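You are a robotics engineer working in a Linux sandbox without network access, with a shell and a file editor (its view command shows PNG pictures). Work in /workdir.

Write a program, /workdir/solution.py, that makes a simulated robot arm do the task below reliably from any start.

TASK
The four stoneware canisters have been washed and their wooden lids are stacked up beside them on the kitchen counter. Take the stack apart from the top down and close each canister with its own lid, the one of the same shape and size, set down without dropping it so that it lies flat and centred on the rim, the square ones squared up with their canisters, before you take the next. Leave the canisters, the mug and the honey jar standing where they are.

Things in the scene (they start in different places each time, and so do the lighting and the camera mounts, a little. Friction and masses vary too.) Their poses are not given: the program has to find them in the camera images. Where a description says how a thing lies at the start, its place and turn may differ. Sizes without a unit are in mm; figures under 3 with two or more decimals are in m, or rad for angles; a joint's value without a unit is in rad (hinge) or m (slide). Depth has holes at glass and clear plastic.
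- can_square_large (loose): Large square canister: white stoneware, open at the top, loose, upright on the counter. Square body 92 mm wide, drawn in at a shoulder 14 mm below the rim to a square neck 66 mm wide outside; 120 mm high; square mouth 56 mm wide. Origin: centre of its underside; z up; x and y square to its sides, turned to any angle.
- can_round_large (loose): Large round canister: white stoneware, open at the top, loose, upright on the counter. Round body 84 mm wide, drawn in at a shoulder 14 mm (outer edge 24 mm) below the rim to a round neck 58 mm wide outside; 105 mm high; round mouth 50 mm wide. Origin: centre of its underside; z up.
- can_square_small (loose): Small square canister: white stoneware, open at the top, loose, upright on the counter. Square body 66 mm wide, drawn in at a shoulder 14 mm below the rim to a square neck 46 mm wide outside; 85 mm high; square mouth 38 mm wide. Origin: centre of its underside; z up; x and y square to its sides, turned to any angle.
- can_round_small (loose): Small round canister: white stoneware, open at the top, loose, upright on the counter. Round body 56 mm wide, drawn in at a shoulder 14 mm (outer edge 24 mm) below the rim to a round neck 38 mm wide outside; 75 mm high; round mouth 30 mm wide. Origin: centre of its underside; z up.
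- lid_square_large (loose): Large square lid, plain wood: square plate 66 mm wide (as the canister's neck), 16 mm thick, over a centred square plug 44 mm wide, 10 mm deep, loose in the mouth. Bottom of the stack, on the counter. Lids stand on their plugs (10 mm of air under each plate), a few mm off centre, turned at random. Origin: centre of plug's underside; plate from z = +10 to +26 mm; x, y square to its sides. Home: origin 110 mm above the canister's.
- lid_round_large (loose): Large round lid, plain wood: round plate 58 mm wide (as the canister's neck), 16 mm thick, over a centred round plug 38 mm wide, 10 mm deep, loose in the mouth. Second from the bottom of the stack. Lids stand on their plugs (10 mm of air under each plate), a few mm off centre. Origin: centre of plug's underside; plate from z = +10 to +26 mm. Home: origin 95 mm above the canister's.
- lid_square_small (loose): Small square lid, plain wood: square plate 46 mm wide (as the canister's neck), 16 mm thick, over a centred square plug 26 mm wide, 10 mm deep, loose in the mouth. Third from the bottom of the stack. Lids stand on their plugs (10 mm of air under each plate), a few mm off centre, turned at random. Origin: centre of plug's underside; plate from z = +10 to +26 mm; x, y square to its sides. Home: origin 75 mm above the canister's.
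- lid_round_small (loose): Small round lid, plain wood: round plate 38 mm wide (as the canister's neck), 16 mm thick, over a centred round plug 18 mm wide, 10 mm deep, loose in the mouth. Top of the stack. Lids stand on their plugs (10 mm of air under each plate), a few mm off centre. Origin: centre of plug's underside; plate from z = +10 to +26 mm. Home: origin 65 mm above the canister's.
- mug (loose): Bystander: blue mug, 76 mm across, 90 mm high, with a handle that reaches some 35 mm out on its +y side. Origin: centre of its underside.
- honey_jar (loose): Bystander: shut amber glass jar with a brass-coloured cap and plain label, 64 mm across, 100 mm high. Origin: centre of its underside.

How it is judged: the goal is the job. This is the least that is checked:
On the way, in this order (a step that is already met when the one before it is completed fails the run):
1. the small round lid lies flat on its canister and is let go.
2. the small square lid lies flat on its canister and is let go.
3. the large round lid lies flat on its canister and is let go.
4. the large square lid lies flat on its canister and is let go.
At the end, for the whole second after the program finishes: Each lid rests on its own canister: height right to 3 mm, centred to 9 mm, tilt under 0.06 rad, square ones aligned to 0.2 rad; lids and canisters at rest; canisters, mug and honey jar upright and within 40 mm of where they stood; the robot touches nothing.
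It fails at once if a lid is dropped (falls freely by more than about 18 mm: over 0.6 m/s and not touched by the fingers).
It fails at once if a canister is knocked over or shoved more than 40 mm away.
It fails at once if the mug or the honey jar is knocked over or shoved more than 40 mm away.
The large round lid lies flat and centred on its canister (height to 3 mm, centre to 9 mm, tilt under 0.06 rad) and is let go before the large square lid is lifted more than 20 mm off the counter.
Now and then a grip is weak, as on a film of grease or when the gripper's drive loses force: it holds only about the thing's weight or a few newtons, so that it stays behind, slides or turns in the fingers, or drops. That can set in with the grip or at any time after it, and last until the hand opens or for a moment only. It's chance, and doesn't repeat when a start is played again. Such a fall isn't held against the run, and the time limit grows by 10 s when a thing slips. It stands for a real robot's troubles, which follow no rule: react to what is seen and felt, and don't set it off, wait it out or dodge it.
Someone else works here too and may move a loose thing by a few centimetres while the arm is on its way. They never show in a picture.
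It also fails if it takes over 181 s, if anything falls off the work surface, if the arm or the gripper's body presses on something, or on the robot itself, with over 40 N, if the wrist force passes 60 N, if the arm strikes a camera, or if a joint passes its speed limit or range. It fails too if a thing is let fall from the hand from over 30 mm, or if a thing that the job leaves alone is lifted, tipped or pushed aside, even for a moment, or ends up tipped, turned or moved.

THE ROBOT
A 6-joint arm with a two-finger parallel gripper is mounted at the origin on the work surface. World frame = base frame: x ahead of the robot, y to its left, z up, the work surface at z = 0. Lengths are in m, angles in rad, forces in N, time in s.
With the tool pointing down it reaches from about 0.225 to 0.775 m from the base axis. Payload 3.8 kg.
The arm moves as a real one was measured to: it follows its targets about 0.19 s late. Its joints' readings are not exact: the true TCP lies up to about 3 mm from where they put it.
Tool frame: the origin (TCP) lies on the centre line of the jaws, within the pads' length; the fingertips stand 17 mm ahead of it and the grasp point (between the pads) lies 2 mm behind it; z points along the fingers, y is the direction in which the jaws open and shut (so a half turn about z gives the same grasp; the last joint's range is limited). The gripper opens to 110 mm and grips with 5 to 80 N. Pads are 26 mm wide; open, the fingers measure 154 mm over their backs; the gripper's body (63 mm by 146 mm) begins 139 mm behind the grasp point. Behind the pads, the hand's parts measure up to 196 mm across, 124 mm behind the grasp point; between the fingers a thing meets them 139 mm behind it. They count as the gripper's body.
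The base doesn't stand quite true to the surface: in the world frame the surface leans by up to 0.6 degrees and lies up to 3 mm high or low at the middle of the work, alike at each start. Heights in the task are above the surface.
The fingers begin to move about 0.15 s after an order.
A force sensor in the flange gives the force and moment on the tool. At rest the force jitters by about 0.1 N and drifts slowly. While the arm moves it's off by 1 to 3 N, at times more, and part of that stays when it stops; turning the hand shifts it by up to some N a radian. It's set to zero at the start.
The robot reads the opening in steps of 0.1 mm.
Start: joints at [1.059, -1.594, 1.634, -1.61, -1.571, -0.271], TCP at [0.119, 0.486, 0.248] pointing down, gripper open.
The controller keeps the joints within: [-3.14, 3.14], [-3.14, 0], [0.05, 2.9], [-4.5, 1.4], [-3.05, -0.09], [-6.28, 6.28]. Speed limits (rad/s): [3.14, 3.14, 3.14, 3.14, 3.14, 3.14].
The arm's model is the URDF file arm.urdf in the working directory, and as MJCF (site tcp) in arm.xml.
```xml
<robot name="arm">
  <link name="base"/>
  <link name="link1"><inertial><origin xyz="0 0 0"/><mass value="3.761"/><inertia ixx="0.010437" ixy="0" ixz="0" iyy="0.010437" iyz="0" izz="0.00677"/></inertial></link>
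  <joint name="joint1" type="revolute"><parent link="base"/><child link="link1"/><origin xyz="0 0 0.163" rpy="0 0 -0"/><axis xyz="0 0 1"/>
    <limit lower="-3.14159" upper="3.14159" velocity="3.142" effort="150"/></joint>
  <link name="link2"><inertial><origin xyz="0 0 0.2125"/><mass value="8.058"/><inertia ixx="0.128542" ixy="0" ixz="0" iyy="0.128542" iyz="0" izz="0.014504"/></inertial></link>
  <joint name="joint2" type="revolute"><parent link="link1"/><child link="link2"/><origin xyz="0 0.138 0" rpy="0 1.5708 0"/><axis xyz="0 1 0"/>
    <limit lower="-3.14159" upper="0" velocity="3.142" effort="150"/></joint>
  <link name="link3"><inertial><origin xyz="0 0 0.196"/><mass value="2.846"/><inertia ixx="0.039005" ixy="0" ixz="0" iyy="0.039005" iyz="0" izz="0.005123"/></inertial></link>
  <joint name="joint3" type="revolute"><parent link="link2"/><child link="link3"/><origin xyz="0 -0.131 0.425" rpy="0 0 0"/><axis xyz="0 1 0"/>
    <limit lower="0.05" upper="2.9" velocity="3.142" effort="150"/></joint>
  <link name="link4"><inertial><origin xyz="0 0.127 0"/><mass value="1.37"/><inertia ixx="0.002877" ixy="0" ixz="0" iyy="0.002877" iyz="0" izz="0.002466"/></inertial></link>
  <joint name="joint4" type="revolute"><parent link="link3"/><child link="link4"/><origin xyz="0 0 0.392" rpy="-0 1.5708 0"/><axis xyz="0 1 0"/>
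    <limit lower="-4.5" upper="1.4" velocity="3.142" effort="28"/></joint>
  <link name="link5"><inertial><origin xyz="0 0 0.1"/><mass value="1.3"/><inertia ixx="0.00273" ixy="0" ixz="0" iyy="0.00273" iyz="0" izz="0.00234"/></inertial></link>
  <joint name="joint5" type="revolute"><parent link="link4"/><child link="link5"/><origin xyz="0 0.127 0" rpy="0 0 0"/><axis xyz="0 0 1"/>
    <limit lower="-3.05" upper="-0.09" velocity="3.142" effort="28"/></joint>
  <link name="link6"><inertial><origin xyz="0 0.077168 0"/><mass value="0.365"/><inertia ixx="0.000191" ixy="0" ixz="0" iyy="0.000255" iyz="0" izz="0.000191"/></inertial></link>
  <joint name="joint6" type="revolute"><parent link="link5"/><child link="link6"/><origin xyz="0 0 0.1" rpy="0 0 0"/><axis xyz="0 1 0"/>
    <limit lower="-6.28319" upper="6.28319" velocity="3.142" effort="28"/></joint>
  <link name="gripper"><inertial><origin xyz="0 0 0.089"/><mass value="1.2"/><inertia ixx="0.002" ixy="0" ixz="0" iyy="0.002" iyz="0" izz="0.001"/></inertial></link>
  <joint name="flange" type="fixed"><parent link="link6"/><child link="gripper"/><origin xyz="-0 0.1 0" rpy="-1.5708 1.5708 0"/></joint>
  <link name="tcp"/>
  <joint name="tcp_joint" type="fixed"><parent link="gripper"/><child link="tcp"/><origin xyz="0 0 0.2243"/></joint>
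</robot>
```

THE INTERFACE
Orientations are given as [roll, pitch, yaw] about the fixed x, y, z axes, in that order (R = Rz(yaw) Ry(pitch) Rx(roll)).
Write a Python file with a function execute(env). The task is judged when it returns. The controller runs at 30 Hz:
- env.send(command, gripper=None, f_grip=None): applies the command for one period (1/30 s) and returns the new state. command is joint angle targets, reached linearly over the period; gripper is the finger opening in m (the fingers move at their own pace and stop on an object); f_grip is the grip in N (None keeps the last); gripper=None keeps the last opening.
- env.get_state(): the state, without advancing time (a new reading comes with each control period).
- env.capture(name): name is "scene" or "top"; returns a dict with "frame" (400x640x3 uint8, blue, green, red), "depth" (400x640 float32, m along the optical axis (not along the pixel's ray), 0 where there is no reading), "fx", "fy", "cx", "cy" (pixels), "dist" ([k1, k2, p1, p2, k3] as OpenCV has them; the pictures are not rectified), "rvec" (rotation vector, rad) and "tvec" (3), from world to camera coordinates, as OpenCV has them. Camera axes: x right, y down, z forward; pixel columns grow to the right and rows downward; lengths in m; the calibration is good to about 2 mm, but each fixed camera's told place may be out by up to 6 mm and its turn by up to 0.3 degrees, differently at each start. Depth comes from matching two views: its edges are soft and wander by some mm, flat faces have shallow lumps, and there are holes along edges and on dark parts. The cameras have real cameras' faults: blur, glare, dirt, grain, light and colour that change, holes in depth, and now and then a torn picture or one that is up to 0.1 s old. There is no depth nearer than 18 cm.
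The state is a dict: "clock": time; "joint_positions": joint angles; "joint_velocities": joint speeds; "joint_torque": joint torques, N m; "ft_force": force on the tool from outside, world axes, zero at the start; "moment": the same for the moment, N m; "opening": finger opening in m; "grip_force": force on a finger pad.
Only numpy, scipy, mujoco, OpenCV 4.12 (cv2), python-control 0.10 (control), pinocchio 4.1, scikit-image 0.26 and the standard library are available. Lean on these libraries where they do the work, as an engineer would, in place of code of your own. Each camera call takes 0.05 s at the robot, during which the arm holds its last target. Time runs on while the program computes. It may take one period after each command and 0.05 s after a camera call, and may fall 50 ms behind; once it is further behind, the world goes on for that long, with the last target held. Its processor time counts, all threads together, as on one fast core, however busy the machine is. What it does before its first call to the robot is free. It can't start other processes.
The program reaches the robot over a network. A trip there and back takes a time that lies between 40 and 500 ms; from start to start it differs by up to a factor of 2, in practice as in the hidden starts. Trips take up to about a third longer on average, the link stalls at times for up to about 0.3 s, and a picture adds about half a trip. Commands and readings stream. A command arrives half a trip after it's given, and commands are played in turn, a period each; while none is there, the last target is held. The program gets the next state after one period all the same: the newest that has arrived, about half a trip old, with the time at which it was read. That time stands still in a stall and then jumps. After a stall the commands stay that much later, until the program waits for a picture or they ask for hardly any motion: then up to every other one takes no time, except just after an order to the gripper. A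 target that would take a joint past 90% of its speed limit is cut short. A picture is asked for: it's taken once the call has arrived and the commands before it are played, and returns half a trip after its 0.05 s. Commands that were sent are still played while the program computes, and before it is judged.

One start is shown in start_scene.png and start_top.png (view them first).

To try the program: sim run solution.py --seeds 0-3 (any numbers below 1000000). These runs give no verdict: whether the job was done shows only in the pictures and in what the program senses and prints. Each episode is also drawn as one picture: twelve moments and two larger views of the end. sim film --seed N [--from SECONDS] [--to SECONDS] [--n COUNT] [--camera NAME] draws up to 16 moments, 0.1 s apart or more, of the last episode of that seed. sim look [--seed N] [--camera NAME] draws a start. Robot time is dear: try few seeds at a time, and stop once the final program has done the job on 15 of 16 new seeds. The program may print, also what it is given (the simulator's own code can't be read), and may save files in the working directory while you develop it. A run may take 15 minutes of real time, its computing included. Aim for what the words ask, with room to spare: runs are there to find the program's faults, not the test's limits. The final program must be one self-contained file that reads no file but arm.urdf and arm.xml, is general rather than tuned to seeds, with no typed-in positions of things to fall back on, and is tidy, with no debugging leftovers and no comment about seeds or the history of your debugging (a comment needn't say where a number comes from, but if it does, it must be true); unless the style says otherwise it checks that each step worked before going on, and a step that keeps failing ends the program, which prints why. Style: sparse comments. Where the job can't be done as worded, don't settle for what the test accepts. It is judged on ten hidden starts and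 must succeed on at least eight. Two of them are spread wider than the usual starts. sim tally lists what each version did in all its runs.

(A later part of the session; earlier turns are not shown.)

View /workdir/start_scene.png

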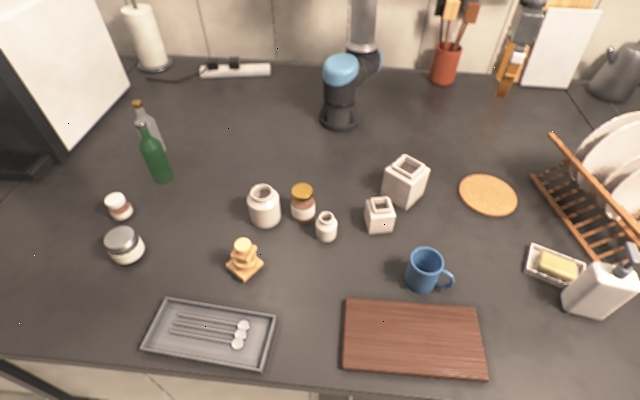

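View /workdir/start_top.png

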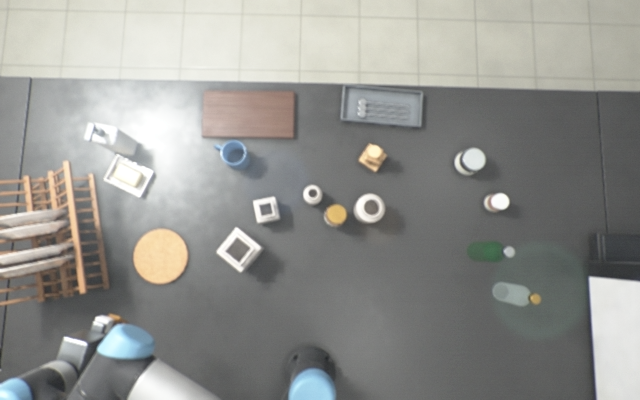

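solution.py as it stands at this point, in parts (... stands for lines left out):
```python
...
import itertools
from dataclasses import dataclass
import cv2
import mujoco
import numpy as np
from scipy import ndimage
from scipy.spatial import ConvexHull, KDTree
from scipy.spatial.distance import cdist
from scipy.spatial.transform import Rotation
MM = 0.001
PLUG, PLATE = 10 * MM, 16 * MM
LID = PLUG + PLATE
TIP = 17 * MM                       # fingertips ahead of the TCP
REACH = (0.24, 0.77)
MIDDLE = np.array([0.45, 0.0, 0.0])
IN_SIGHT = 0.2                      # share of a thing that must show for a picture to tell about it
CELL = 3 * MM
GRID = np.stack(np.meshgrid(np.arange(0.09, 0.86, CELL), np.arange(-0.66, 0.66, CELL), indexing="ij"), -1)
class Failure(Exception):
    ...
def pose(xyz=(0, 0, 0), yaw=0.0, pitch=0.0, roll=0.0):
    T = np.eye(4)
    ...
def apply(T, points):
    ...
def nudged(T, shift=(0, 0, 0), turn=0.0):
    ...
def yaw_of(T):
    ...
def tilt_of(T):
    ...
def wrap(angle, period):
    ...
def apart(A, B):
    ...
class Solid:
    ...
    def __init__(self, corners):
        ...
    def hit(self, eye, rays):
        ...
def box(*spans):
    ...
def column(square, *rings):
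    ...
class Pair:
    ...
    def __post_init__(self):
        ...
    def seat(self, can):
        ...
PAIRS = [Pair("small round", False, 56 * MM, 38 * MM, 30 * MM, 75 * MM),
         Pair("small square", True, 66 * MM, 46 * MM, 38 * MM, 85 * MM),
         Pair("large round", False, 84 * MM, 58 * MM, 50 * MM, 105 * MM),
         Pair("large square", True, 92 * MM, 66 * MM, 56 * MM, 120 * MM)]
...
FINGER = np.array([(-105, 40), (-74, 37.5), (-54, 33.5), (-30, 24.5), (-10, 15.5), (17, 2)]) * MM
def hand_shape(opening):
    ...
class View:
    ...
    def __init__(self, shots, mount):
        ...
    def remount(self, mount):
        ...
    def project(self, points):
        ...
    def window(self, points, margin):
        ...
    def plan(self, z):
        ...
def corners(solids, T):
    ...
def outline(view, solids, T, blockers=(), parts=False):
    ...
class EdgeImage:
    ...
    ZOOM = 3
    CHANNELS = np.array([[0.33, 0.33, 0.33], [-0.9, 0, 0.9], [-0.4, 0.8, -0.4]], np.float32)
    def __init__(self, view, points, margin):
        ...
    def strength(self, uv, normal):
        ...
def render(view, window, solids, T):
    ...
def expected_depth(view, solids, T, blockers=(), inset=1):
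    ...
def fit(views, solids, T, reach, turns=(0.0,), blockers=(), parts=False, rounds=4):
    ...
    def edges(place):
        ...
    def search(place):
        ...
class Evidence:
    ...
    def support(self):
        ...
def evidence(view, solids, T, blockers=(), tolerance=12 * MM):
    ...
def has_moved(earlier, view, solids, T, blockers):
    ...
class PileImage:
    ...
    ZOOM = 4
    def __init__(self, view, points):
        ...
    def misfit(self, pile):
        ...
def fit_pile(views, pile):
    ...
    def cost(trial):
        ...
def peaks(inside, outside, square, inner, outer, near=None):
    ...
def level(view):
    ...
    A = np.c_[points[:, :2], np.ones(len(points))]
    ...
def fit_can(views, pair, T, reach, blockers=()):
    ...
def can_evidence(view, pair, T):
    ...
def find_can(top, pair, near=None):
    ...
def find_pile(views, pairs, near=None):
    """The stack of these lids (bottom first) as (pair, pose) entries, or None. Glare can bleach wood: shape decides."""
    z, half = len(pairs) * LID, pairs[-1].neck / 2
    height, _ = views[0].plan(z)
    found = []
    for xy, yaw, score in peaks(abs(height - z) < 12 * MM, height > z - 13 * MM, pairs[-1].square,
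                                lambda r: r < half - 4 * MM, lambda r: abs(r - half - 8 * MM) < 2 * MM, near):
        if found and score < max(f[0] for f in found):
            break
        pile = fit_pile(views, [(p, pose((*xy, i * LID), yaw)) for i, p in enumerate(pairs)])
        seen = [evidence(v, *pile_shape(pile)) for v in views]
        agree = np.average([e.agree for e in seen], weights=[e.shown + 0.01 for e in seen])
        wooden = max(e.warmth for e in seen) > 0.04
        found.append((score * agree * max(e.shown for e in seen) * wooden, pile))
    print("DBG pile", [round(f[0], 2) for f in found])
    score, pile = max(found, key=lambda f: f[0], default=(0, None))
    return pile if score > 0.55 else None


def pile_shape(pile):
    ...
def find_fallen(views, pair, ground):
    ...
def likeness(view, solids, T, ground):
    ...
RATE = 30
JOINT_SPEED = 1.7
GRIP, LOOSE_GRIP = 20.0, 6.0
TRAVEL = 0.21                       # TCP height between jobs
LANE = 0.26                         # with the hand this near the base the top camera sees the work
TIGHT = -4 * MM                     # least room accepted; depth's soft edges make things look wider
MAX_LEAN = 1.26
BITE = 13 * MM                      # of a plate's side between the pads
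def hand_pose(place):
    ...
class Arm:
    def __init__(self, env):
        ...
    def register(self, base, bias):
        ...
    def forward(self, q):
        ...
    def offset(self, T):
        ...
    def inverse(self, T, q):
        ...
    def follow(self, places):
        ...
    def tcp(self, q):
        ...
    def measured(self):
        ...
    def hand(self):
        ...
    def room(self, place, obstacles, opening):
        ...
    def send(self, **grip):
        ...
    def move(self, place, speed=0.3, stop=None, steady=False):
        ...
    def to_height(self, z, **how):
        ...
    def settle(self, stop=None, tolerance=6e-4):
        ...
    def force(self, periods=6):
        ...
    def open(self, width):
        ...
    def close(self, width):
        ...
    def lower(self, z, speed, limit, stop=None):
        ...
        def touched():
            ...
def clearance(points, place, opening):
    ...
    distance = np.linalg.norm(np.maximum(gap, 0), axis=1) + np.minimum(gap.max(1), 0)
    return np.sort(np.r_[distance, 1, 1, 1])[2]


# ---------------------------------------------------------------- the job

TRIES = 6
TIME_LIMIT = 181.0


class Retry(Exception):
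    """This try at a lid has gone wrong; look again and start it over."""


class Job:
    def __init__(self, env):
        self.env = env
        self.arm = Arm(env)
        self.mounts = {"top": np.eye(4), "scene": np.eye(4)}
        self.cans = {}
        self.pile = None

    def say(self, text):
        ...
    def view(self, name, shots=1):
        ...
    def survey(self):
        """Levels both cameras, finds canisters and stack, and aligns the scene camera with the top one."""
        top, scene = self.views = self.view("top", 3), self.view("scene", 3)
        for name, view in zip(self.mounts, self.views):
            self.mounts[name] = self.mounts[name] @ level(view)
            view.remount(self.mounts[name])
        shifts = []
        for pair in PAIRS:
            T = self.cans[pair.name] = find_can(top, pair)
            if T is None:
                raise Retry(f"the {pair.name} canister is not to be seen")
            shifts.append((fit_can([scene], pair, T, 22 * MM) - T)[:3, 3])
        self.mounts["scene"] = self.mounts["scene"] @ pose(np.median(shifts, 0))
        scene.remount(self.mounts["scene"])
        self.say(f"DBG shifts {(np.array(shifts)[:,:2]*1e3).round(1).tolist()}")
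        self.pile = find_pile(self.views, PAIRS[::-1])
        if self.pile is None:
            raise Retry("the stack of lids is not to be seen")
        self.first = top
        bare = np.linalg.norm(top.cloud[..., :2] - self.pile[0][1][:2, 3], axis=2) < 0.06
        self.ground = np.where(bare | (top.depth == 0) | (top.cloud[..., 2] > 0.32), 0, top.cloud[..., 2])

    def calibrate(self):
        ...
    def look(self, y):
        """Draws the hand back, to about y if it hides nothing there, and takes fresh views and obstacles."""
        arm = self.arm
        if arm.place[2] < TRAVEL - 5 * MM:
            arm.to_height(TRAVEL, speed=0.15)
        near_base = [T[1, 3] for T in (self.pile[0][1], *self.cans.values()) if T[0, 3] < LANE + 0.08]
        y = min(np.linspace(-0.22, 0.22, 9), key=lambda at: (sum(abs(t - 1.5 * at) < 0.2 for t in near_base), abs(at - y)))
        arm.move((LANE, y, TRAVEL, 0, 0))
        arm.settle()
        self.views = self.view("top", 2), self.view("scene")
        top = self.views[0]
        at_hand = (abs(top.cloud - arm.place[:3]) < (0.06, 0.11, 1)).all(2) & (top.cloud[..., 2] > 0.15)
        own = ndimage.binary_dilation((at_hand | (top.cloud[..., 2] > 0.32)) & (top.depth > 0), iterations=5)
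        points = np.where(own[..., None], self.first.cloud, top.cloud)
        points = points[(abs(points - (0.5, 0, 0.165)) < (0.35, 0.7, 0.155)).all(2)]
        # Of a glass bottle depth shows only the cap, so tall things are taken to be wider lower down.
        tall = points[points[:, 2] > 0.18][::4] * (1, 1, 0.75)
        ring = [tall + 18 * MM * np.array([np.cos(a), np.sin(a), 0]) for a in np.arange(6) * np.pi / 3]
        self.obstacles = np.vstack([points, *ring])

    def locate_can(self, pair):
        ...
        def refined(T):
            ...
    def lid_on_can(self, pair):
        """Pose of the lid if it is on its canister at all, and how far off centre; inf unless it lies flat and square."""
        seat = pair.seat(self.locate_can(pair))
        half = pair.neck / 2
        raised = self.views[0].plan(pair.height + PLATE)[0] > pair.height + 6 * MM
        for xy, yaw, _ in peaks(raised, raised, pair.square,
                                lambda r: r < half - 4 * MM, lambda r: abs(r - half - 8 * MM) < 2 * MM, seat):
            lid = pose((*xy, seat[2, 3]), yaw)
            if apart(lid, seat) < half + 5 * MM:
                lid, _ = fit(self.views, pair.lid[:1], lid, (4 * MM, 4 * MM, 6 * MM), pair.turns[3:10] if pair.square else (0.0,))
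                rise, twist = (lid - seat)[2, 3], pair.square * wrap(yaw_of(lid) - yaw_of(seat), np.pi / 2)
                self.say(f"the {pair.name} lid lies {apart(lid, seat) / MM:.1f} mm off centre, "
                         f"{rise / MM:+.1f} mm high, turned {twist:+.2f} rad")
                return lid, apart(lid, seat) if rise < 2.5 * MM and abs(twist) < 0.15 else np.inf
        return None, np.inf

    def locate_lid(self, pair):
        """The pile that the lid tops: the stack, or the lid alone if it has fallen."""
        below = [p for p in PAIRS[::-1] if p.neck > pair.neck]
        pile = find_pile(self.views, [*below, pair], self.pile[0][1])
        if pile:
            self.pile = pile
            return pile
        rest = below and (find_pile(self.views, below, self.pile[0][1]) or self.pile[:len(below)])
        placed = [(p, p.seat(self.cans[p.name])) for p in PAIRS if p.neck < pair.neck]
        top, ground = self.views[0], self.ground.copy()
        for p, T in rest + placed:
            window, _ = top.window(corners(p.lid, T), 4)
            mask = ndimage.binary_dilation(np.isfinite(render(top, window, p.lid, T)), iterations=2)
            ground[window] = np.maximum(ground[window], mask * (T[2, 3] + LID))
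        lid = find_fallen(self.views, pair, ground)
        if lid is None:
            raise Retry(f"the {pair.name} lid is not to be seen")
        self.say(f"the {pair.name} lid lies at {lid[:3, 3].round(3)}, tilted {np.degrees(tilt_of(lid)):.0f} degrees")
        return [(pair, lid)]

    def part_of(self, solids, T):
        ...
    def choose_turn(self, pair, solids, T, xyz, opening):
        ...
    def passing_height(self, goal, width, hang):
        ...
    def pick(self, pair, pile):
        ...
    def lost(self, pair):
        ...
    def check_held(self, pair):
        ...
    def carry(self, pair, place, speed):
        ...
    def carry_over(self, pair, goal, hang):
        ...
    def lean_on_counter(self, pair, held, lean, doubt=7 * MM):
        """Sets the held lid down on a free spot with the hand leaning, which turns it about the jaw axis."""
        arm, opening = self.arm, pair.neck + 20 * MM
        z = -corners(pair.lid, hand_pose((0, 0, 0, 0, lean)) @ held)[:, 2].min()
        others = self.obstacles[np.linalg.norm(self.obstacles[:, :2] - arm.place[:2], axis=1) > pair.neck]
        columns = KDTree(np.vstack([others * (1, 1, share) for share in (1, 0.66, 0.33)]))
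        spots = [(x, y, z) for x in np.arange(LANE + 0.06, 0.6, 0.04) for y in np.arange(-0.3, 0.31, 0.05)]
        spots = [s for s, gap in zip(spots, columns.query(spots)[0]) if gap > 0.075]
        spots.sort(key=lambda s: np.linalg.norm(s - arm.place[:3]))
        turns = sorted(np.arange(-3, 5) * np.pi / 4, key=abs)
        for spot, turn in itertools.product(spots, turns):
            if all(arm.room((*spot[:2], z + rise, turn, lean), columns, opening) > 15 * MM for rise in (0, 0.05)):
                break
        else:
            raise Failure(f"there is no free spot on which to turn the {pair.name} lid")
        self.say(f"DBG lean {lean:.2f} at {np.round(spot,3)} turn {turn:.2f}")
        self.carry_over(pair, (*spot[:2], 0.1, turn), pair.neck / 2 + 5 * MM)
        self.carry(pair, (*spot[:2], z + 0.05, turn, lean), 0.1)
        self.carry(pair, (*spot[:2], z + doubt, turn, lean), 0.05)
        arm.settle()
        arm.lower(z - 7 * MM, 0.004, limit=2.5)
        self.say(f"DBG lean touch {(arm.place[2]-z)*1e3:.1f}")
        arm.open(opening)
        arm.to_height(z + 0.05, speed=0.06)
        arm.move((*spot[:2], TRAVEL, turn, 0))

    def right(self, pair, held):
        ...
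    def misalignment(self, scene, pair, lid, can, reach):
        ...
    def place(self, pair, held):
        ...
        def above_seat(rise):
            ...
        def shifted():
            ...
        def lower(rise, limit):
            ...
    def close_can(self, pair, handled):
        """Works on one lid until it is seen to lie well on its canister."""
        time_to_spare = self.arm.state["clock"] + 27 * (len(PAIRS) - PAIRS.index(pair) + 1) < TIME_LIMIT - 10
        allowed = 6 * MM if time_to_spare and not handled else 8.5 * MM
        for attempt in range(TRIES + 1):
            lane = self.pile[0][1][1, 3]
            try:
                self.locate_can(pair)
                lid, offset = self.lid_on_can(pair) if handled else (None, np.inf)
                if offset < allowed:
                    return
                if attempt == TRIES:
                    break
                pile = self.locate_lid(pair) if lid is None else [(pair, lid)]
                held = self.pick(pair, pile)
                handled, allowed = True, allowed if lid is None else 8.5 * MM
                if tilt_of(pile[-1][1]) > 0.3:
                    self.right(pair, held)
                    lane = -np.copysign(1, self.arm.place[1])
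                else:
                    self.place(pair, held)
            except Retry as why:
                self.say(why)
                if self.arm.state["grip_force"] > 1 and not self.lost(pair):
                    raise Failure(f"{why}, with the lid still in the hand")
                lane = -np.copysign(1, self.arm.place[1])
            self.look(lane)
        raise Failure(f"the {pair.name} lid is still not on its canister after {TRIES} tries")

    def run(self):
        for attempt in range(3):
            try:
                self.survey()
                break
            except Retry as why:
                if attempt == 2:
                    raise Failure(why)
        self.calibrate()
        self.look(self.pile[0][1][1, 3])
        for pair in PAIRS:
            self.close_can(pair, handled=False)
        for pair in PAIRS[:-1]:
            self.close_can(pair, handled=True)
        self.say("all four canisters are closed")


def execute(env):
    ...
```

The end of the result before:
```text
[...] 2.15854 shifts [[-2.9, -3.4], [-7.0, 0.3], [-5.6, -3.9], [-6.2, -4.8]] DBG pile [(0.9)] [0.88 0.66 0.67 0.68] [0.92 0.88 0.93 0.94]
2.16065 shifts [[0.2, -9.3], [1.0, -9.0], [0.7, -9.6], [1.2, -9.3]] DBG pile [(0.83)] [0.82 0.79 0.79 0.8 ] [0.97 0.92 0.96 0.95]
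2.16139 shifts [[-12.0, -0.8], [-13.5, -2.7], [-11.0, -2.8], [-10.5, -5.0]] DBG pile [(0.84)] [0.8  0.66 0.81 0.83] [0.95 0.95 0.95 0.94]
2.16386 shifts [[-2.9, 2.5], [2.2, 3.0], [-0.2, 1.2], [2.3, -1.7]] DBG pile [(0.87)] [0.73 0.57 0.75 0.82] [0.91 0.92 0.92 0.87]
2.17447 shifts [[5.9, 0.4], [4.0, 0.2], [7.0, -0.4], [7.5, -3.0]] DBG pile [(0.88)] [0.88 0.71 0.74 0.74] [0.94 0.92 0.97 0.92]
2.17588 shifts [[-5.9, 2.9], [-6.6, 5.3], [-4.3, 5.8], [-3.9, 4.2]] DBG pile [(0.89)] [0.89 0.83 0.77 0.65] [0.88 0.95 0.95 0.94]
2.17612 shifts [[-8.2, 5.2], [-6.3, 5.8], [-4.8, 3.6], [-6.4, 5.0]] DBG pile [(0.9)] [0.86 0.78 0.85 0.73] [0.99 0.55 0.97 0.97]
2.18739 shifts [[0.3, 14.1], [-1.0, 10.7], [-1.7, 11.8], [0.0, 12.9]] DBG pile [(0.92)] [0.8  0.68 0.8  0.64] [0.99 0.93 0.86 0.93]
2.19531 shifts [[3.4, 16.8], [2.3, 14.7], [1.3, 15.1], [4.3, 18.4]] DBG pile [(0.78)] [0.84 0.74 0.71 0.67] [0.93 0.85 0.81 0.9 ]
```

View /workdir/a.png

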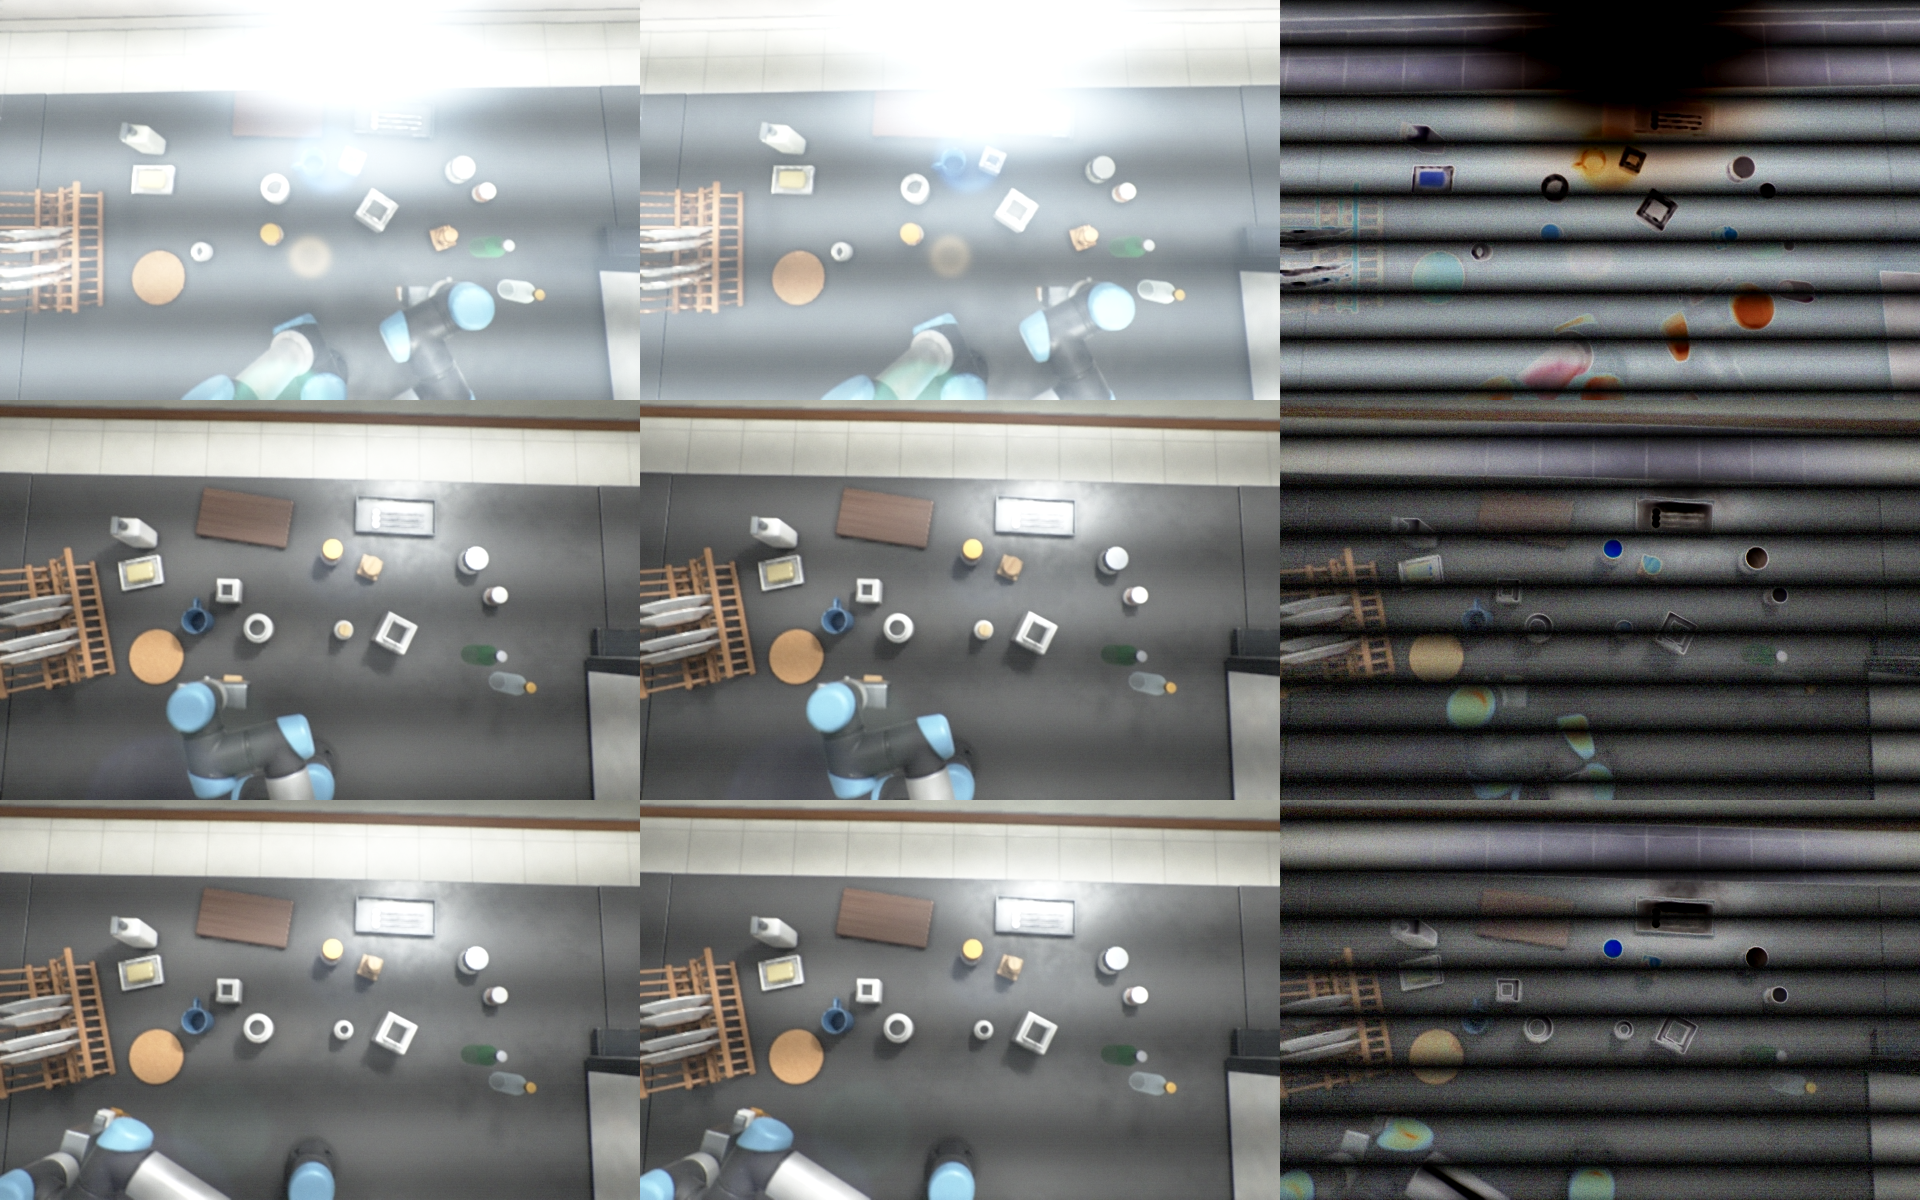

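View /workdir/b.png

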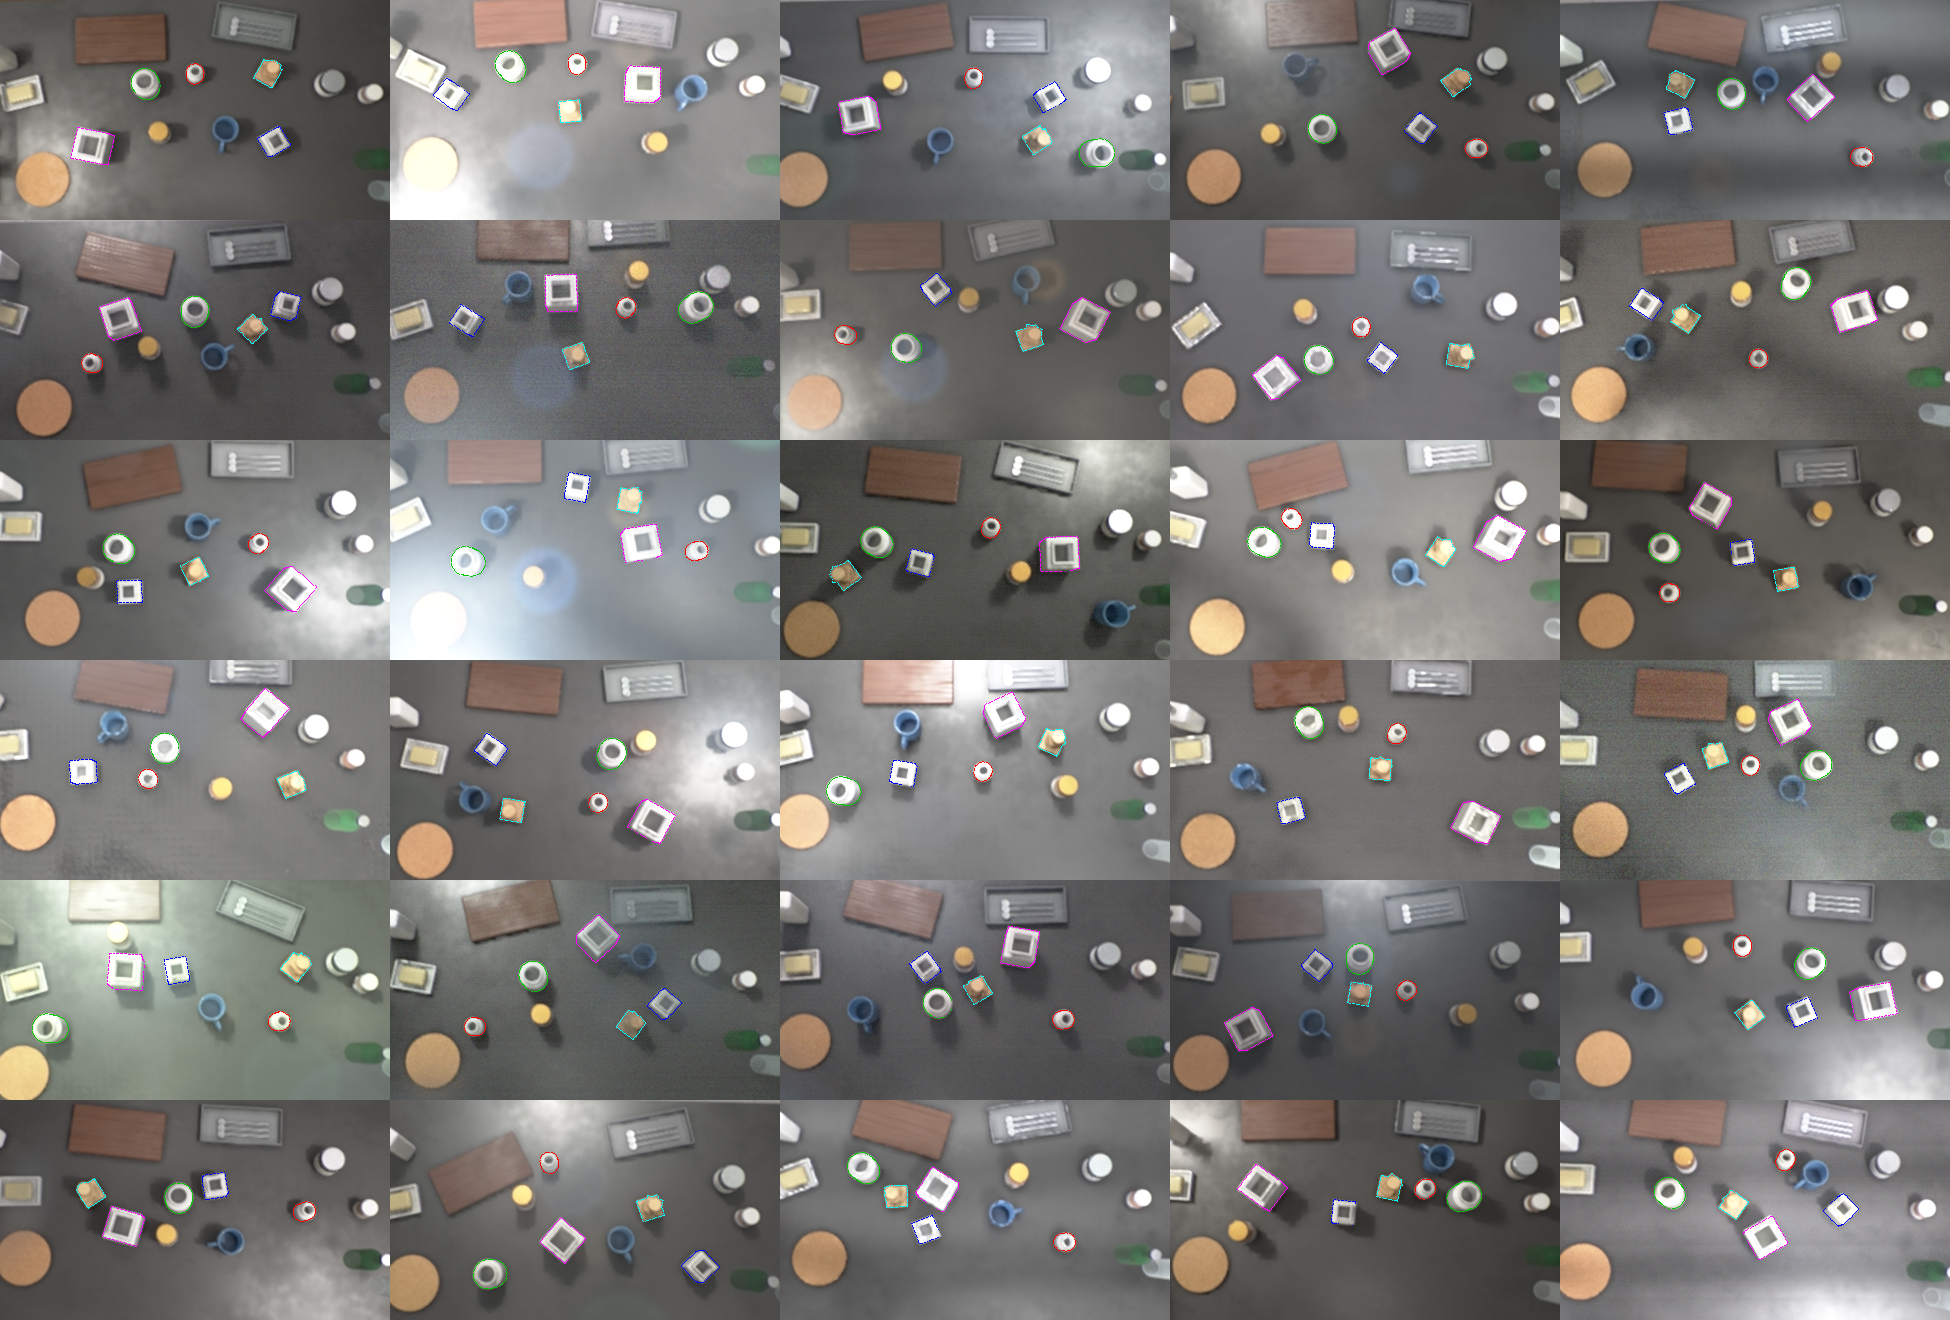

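```bash
cd /workdir; sed -i 's/fit_can(\[scene\], pair, T, 22 \* MM)/fit_can([scene], pair, T, 28 * MM)/; s/return pile if score > 0.55 else None/return pile if score > 0.58 else None/' solution.py
cat > t17.py <<'E'
exec(open('t16.py').read().split('T=[]')[0])
import time
names='2.13443 2.16386 2.12100 2.14576 2.17447 2.15160 2.10674 2.14992 2.17588 2.19531 2.14890 2.14484 2.16065 2.13404 2.18739 2.13165 2.13916 2.14215 2.12047 2.14399 2.15008 2.12863 2.12606 2.15854 2.13474 2.13233 2.14933 2.16139 2.17612 2.12732'.split()
for k,n in enumerate(names):
    d=pickle.load(open(f'data/s_{n}.pkl','rb')); e=E(d+[d[0],d[1],d[3]]); e.send=lambda q,**k:dict(clock=0,joint_positions=q,opening=.04,grip_force=20,ft_force=np.zeros(3))
    j=Job(e); j.say=lambda t:0
    with contextlib.redirect_stdout(io.StringIO()): j.survey()
    j.look(0); P=[];C=[]
    for p,T in j.pile[::-1]:
        tcp=T[:3,3]+(0,0,.03); P.append(j.choose_turn(p,p.lid,T,tcp,p.neck+.026)[1])
        t=j.part_of(p.lid,T); j.obstacles[t,2]=np.minimum(j.obstacles[t,2],T[2,3]+.01)
        c=j.cans[p.name]; C.append(j.choose_turn(p,p.can,c,p.seat(c)[:3,3]+(0,0,.03),p.neck+.012)[1])
    out=[]; j.say=out.append; j.arm.open=lambda w:0; j.arm.lower=lambda *a,**k:0; t=time.process_time()
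    for lean in(1.26,-1.26):
        j.arm.move((.55,.2,.2,0,0))
        try: j.lean_on_counter(PAIRS[1],pose((0,0,.03),pitch=np.pi),lean)
        except Failure as w: out.append(str(w))
    print(100+k,(np.array(P)*1e3).round(),(np.array(C)*1e3).round(),'seen %.2f'%evidence(j.views[1],*pile_shape(j.pile[:1])).shown,[o[9:] for o in out if 'touch' not in o],'%.1fs'%(time.process_time()-t))
E
OMP_NUM_THREADS=1 python t17.py
```

```text
100 [115.  41.  18.  12.] [163. 204. 104. 220.] seen 0.67 ['1.26 at [0.4  0.15 0.03] turn 3.14', '-1.26 at [0.4  0.15 0.03] turn 0.00'] 0.4s
101 [149.  61.  55.  50.] [ 73.  80. 124. 151.] seen 0.75 ['1.26 at [0.52 0.15 0.03] turn 0.79', '-1.26 at [0.52 0.1  0.03] turn -2.36'] 0.3s
102 [89. 62. 58. 45.] [172.  99.  40. 262.] seen 0.75 ['1.26 at [ 0.52 -0.05  0.03] turn 0.79', '-1.26 at [ 0.52 -0.05  0.03] turn -2.36'] 0.3s
103 [126.  98.  92.  96.] [ 41. 174. 133. 339.] seen 0.72 ['1.26 at [0.36 0.2  0.03] turn -1.57', '-1.26 at [0.36 0.2  0.03] turn 1.57'] 0.2s
104 [51. 63. 19. 55.] [ 97.  34.  74. 316.] seen 0.77 ['1.26 at [0.36 0.3  0.03] turn -2.36', '-1.26 at [0.36 0.3  0.03] turn 0.79'] 0.2s
105 [280.  50.  17.  24.] [112.  50. 152. 321.] seen 0.70 ['1.26 at [0.36 0.25 0.03] turn 1.57', '-1.26 at [0.36 0.25 0.03] turn -1.57'] 0.4s
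106 [298. 127.  16.  27.] [ 74. 206. 113. 209.] seen 0.70 ['no free spot on which to turn the small square lid', 'no free spot on which to turn the small square lid'] 0.4s
107 [133.  42.  55.  76.] [ 63. 211.  48. 102.] seen 0.70 ['1.26 at [0.52 0.2  0.03] turn 1.57', '-1.26 at [0.52 0.2  0.03] turn -1.57'] 0.2s
108 [178.  74.  32.  27.] [ 82.  77. 142. 410.] seen 0.71 ['1.26 at [0.48 0.2  0.03] turn -1.57', '-1.26 at [0.48 0.2  0.03] turn 1.57'] 0.2s
109 [58. 68. 47. 16.] [ 52. 126.  83. 402.] seen 0.70 ['1.26 at [0.44 0.2  0.03] turn -1.57', '-1.26 at [0.44 0.2  0.03] turn -0.79'] 0.2s
110 [231.  19.  19.  55.] [ 68. 205.  26. 232.] seen 0.71 ['1.26 at [0.56 0.15 0.03] turn 2.36', '-1.26 at [0.56 0.15 0.03] turn -0.79'] 0.2s
111 [154.  75.  76.  62.] [ 79.  81. 114. 342.] seen 0.70 ['1.26 at [0.4  0.1  0.03] turn 1.57', '-1.26 at [0.4  0.1  0.03] turn -1.57'] 0.3s
112 [38. 33. 22. 10.] [159.  44.  98. 386.] seen 0.47 ['1.26 at [0.32 0.2  0.03] turn 1.57', '-1.26 at [0.32 0.2  0.03] turn -1.57'] 0.3s
113 [141. 108.  18.  24.] [ 62. 119.  38. 228.] seen 0.76 ['1.26 at [0.32 0.05 0.03] turn 1.57', '-1.26 at [0.32 0.05 0.03] turn -1.57'] 0.3s
114 [129.  47.  19.  14.] [ 23. 148. 232. 241.] seen 0.70 ['1.26 at [0.36 0.15 0.03] turn 1.57', '-1.26 at [0.36 0.15 0.03] turn -1.57'] 0.4s
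115 [131. 128. 127. 119.] [ 39. 206. 152. 492.] seen 0.70 ['1.26 at [0.52 0.15 0.03] turn 0.79', '-1.26 at [0.44 0.2  0.03] turn -1.57'] 0.3s
116 [70. 77. 59. 45.] [ 65. 152. 130. 269.] seen 0.71 ['1.26 at [0.56 0.1  0.03] turn 0.79', '-1.26 at [ 0.48 -0.    0.03] turn -2.36'] 0.3s
117 [89. 57. 78. 57.] [119.  56. 233. 225.] seen 0.76 ['1.26 at [0.4  0.25 0.03] turn -1.57', '-1.26 at [0.4  0.25 0.03] turn 1.57'] 0.2s
118 [125. 106. 103.  95.] [108. 137. 308. 343.] seen 0.68 ['1.26 at [0.48 0.25 0.03] turn 1.57', '-1.26 at [0.48 0.25 0.03] turn -1.57'] 0.3s
119 [53. 44. 32. 16.] [ 35.  68. 179. 149.] seen 0.69 ['1.26 at [0.4  0.2  0.03] turn -1.57', '-1.26 at [0.4  0.2  0.03] turn 1.57'] 0.3s
120 [79. 48. 26. 22.] [ 49. 196.  96. 408.] seen 0.69 ['1.26 at [0.44 0.05 0.03] turn 0.79', '-1.26 at [0.44 0.05 0.03] turn -2.36'] 0.4s
121 [104.  29.  15.  58.] [ 83. 222. 111. 319.] seen 0.72 ['1.26 at [0.32 0.15 0.03] turn 1.57', '-1.26 at [0.32 0.15 0.03] turn -1.57'] 0.3s
122 [147.  34.  23.  26.] [ 45. 180.  70. 447.] seen 0.75 ['1.26 at [0.32 0.2  0.03] turn 1.57', '-1.26 at [0.32 0.2  0.03] turn -1.57'] 0.4s
123 [202.  21.  16.  61.] [140. 200.  81. 489.] seen 0.72 ['1.26 at [ 0.56 -0.    0.03] turn 0.79', '-1.26 at [ 0.56 -0.    0.03] turn -2.36'] 0.4s
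124 [151.  81.  79.  62.] [ 91.  44.  75. 142.] seen 0.69 ['1.26 at [0.56 0.15 0.03] turn 0.79', '-1.26 at [0.32 0.1  0.03] turn -0.79'] 0.2s
125 [49. 52. 28. 24.] [112.  56. 171. 181.] seen 0.68 ['1.26 at [0.48 0.05 0.03] turn 0.79', '-1.26 at [0.48 0.05 0.03] turn -2.36'] 0.3s
126 [87. 63. 85. 56.] [ 86.  99. 190. 409.] seen 0.76 ['1.26 at [0.52 0.05 0.03] turn 3.14', '-1.26 at [0.52 0.05 0.03] turn 0.00'] 0.3s
127 [58. 46. 50. 48.] [ 81.  58. 280. 191.] seen 0.48 ['1.26 at [ 0.44 -0.1   0.03] turn 0.79', '-1.26 at [ 0.44 -0.1   0.03] turn -2.36'] 0.4s
128 [22. 17. 20. 36.] [115.  31. 142. 427.] seen 0.74 ['1.26 at [0.44 0.25 0.03] turn -1.57', '-1.26 at [0.44 0.25 0.03] turn 1.57'] 0.2s
129 [81. 68. 58. 42.] [130.  97. 131. 345.] seen 0.72 ['1.26 at [0.44 0.1  0.03] turn 1.57', '-1.26 at [0.44 0.1  0.03] turn -1.57'] 0.2s
```

```bash
cd /workdir; python - <<'E'
s=open('solution.py').read()
def rep(a,b,n=1):
    global s
    assert s.count(a)>=1,a
    s=s.replace(a,b)
rep('''        points = points[(abs(points - (0.5, 0, 0.165)) < (0.35, 0.7, 0.155)).all(2)]
''','''        raised = (abs(points - (0.5, 0, 0.165)) < (0.35, 0.7, 0.155)).all(2)
        points = points[raised & ((points[..., 2] > 25 * MM) | ndimage.binary_opening(raised, np.ones((3, 3))))]
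''')
rep('''        others = self.obstacles[np.linalg.norm(self.obstacles[:, :2] - arm.place[:2], axis=1) > pair.neck]
        columns = KDTree(np.vstack([others * (1, 1, share) for share in (1, 0.66, 0.33)]))''','''        columns = KDTree(np.vstack([self.obstacles * (1, 1, share) for share in (1, 0.66, 0.33)]))''')
rep("below = [p for p in PAIRS[::-1] if p.neck > pair.neck]","below = [p for p in PAIRS[::-1] if p is not pair and p not in self.closed]")
rep("for p in PAIRS if p.neck < pair.neck]","for p in self.closed if p is not pair]")
rep("        self.pile = None\n","        self.closed = []\n        self.pile = self.views = self.first = self.ground = self.obstacles = None\n")
rep('''            self.close_can(pair, handled=False)
''','''            self.close_can(pair, handled=False)
            self.closed.append(pair)
''')
rep("rise < 2.5 * MM","rise < 3 * MM")
rep('''                pile = self.locate_lid(pair) if lid is None''','''                if lid is not None and self.arm.state["clock"] + LID_TIME > TIME_LIMIT:
                    raise Failure(f"the {pair.name} lid lies badly and there is no time to set it again")
                pile = self.locate_lid(pair) if lid is None''')
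rep('''self.arm.state["clock"] + 27 * (len(PAIRS) - PAIRS.index(pair) + 1) < TIME_LIMIT - 10''','''self.arm.state["clock"] + LID_TIME * (len(PAIRS) - len(self.closed) + 2) < TIME_LIMIT''')
rep("TIME_LIMIT = 181.0\n","TIME_LIMIT, LID_TIME = 181.0, 24.0\n")
open('solution_dbg.py','w').write(s)
s=''.join(l for l in s.splitlines(True) if 'DBG' not in l)
open('solution.py','w').write(s)
E
cp solution.py keep.py; cp solution_dbg.py solution.py; OMP_NUM_THREADS=1 python t17.py | cut -c1-150 | awk '/no free/||NR==7'; cp keep.py solution.py; cat -n solution.py | sed -n '1,140p'
```

```bash
cd /workdir; cat -n solution.py | sed -n '140,520p'
```

```bash
cd /workdir; cat -n solution.py | sed -n '520,1100p' | cut -c3-
```

```text
106 [298. 127.  16.  27.] [ 74. 206. 113. 209.] seen 0.70 ['1.26 at [0.32 0.2  0.03] turn 1.57', '-1.26 at [0.32 0.2  0.03] turn -1.57'] 0.4s
     1	"""Close four canisters with their own lids, taken from a stack from the top down.
     2	
     3	Things are found in depth and located by matching their edges in both colour pictures. The
     4	cameras are first levelled on the counter, aligned on the canisters and tied to the arm by
     5	looking at the hand. Poses are 4x4 matrices in the counter frame (z = 0 on the surface).
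     6	"""
     7	import itertools
     8	from dataclasses import dataclass
     9	
    10	import cv2
    11	import mujoco
    12	import numpy as np
    13	from scipy import ndimage
    14	from scipy.spatial import ConvexHull, KDTree
    15	from scipy.spatial.distance import cdist
    16	from scipy.spatial.transform import Rotation
    17	
    18	MM = 0.001
    19	PLUG, PLATE = 10 * MM, 16 * MM
    20	LID = PLUG + PLATE
    21	TIP = 17 * MM                       # fingertips ahead of the TCP
    22	REACH = (0.24, 0.77)
    23	MIDDLE = np.array([0.45, 0.0, 0.0])
    24	IN_SIGHT = 0.2                      # share of a thing that must show for a picture to tell about it
    25	CELL = 3 * MM
    26	GRID = np.stack(np.meshgrid(np.arange(0.09, 0.86, CELL), np.arange(-0.66, 0.66, CELL), indexing="ij"), -1)
    27	
    28	
    29	class Failure(Exception):
    30	    pass
    31	
    32	
    33	# ---------------------------------------------------------------- geometry
    34	
    35	def pose(xyz=(0, 0, 0), yaw=0.0, pitch=0.0, roll=0.0):
    36	    T = np.eye(4)
    37	    T[:3, :3] = Rotation.from_euler("xyz", [roll, pitch, yaw]).as_matrix()
    38	    T[:3, 3] = xyz
    39	    return T
    40	
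    41	
    42	def apply(T, points):
    43	    return points @ T[:3, :3].T + T[:3, 3]
    44	
    45	
    46	def nudged(T, shift=(0, 0, 0), turn=0.0):
    47	    """T shifted, and turned about the vertical through its origin."""
    48	    out = pose(yaw=turn) @ T
    49	    out[:3, 3] = T[:3, 3] + shift
    50	    return out
    51	
    52	
    53	def yaw_of(T):
    54	    return np.arctan2(-T[0, 1], T[1, 1])
    55	
    56	
    57	def tilt_of(T):
    58	    return np.arccos(np.clip(T[2, 2], -1, 1))
    59	
    60	
    61	def wrap(angle, period):
    62	    return (angle + period / 2) % period - period / 2
    63	
    64	
    65	def apart(A, B):
    66	    return np.linalg.norm(A[:2, 3] - B[:2, 3])
    67	
    68	
    69	class Solid:
    70	    """Convex body with points sampled along its edges."""
    71	
    72	    def __init__(self, corners):
    73	        self.corners = np.array(corners, float)
    74	        hull = ConvexHull(self.corners)
    75	        self.planes = np.unique(hull.equations.round(7), axis=0)
    76	        rows = []
    77	        for i, k in np.ndindex(hull.neighbors.shape):
    78	            j = hull.neighbors[i, k]
    79	            ni, nj = hull.equations[[i, j], :3]
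    80	            a, b = self.corners[np.delete(hull.simplices[i], k)]
    81	            length = np.linalg.norm(b - a)
    82	            if j > i and ni @ nj < 0.9999 and length > MM:
    83	                n = max(1, round(length / (4 * MM)))
    84	                rows += [(a + (b - a) * (s + 0.5) / n, (b - a) / n, ni, nj) for s in range(n)]
    85	        self.points, self.along, self.left, self.right = np.array(rows).transpose(1, 0, 2)
    86	
    87	    def hit(self, eye, rays):
    88	        """Where eye + s * ray enters the body: s, or inf for a miss."""
    89	        slope = rays @ self.planes[:, :3].T + 1e-12
    90	        s = -(self.planes[:, :3] @ eye + self.planes[:, 3]) / slope
    91	        enter, leave = np.where(slope < 0, s, 0).max(1), np.where(slope > 0, s, np.inf).min(1)
    92	        return np.where(enter < leave, enter, np.inf)
    93	
    94	
    95	def box(*spans):
    96	    return Solid(list(itertools.product(*spans)))
    97	
    98	
    99	def column(square, *rings):
   100	    """Square or round body through rings given as (z, width)."""
   101	    angles = np.arange(0.5, 4) * np.pi / 2 if square else np.arange(24) * np.pi / 12
   102	    unit = np.c_[np.cos(angles), np.sin(angles)] * (np.sqrt(0.5) if square else 0.5)
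   103	    return Solid([(*xy, z) for z, width in rings for xy in unit * width])
   104	
   105	
   106	@dataclass
   107	class Pair:
   108	    """A canister and its lid."""
   109	    name: str
   110	    square: bool
   111	    body: float
   112	    neck: float
   113	    mouth: float
   114	    height: float
   115	
   116	    def __post_init__(self):
   117	        sq, h, plug = self.square, self.height, self.mouth - 12 * MM
   118	        shoulder = [(h - 14 * MM, self.body)] if sq else [(h - 24 * MM, self.body), (h - 14 * MM, self.neck)]
   119	        foot = [(0, self.body - 8 * MM), (4 * MM, self.body)]
   120	        self.can = [column(sq, *foot, *shoulder), column(sq, (h - 14 * MM, self.neck), (h, self.neck))]
   121	        self.opening = column(sq, (h, self.mouth), (h + 0.2 * MM, self.mouth))
   122	        self.lid = [column(sq, (PLUG, self.neck), (LID, self.neck)), column(sq, (0, plug), (PLUG, plug))]
   123	        self.turns = np.arange(-6, 6) * np.pi / 24 if sq else np.zeros(1)
   124	
   125	    def seat(self, can):
   126	        return nudged(can, (0, 0, self.height - PLUG))
   127	
   128	
   129	PAIRS = [Pair("small round", False, 56 * MM, 38 * MM, 30 * MM, 75 * MM),
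   130	         Pair("small square", True, 66 * MM, 46 * MM, 38 * MM, 85 * MM),
   131	         Pair("large round", False, 84 * MM, 58 * MM, 50 * MM, 105 * MM),
   132	         Pair("large square", True, 92 * MM, 66 * MM, 56 * MM, 120 * MM)]
   133	
   134	# Finger outline as (tool z, thickness), read off pictures of the hand.
   135	FINGER = np.array([(-105, 40), (-74, 37.5), (-54, 33.5), (-30, 24.5), (-10, 15.5), (17, 2)]) * MM
   136	
   137	
   138	def hand_shape(opening):
   139	    solids = [box((-25 * MM, 25 * MM), (-73 * MM, 73 * MM), (-213.5 * MM, -141 * MM))]
   140	    for side in (-1, 1):
```

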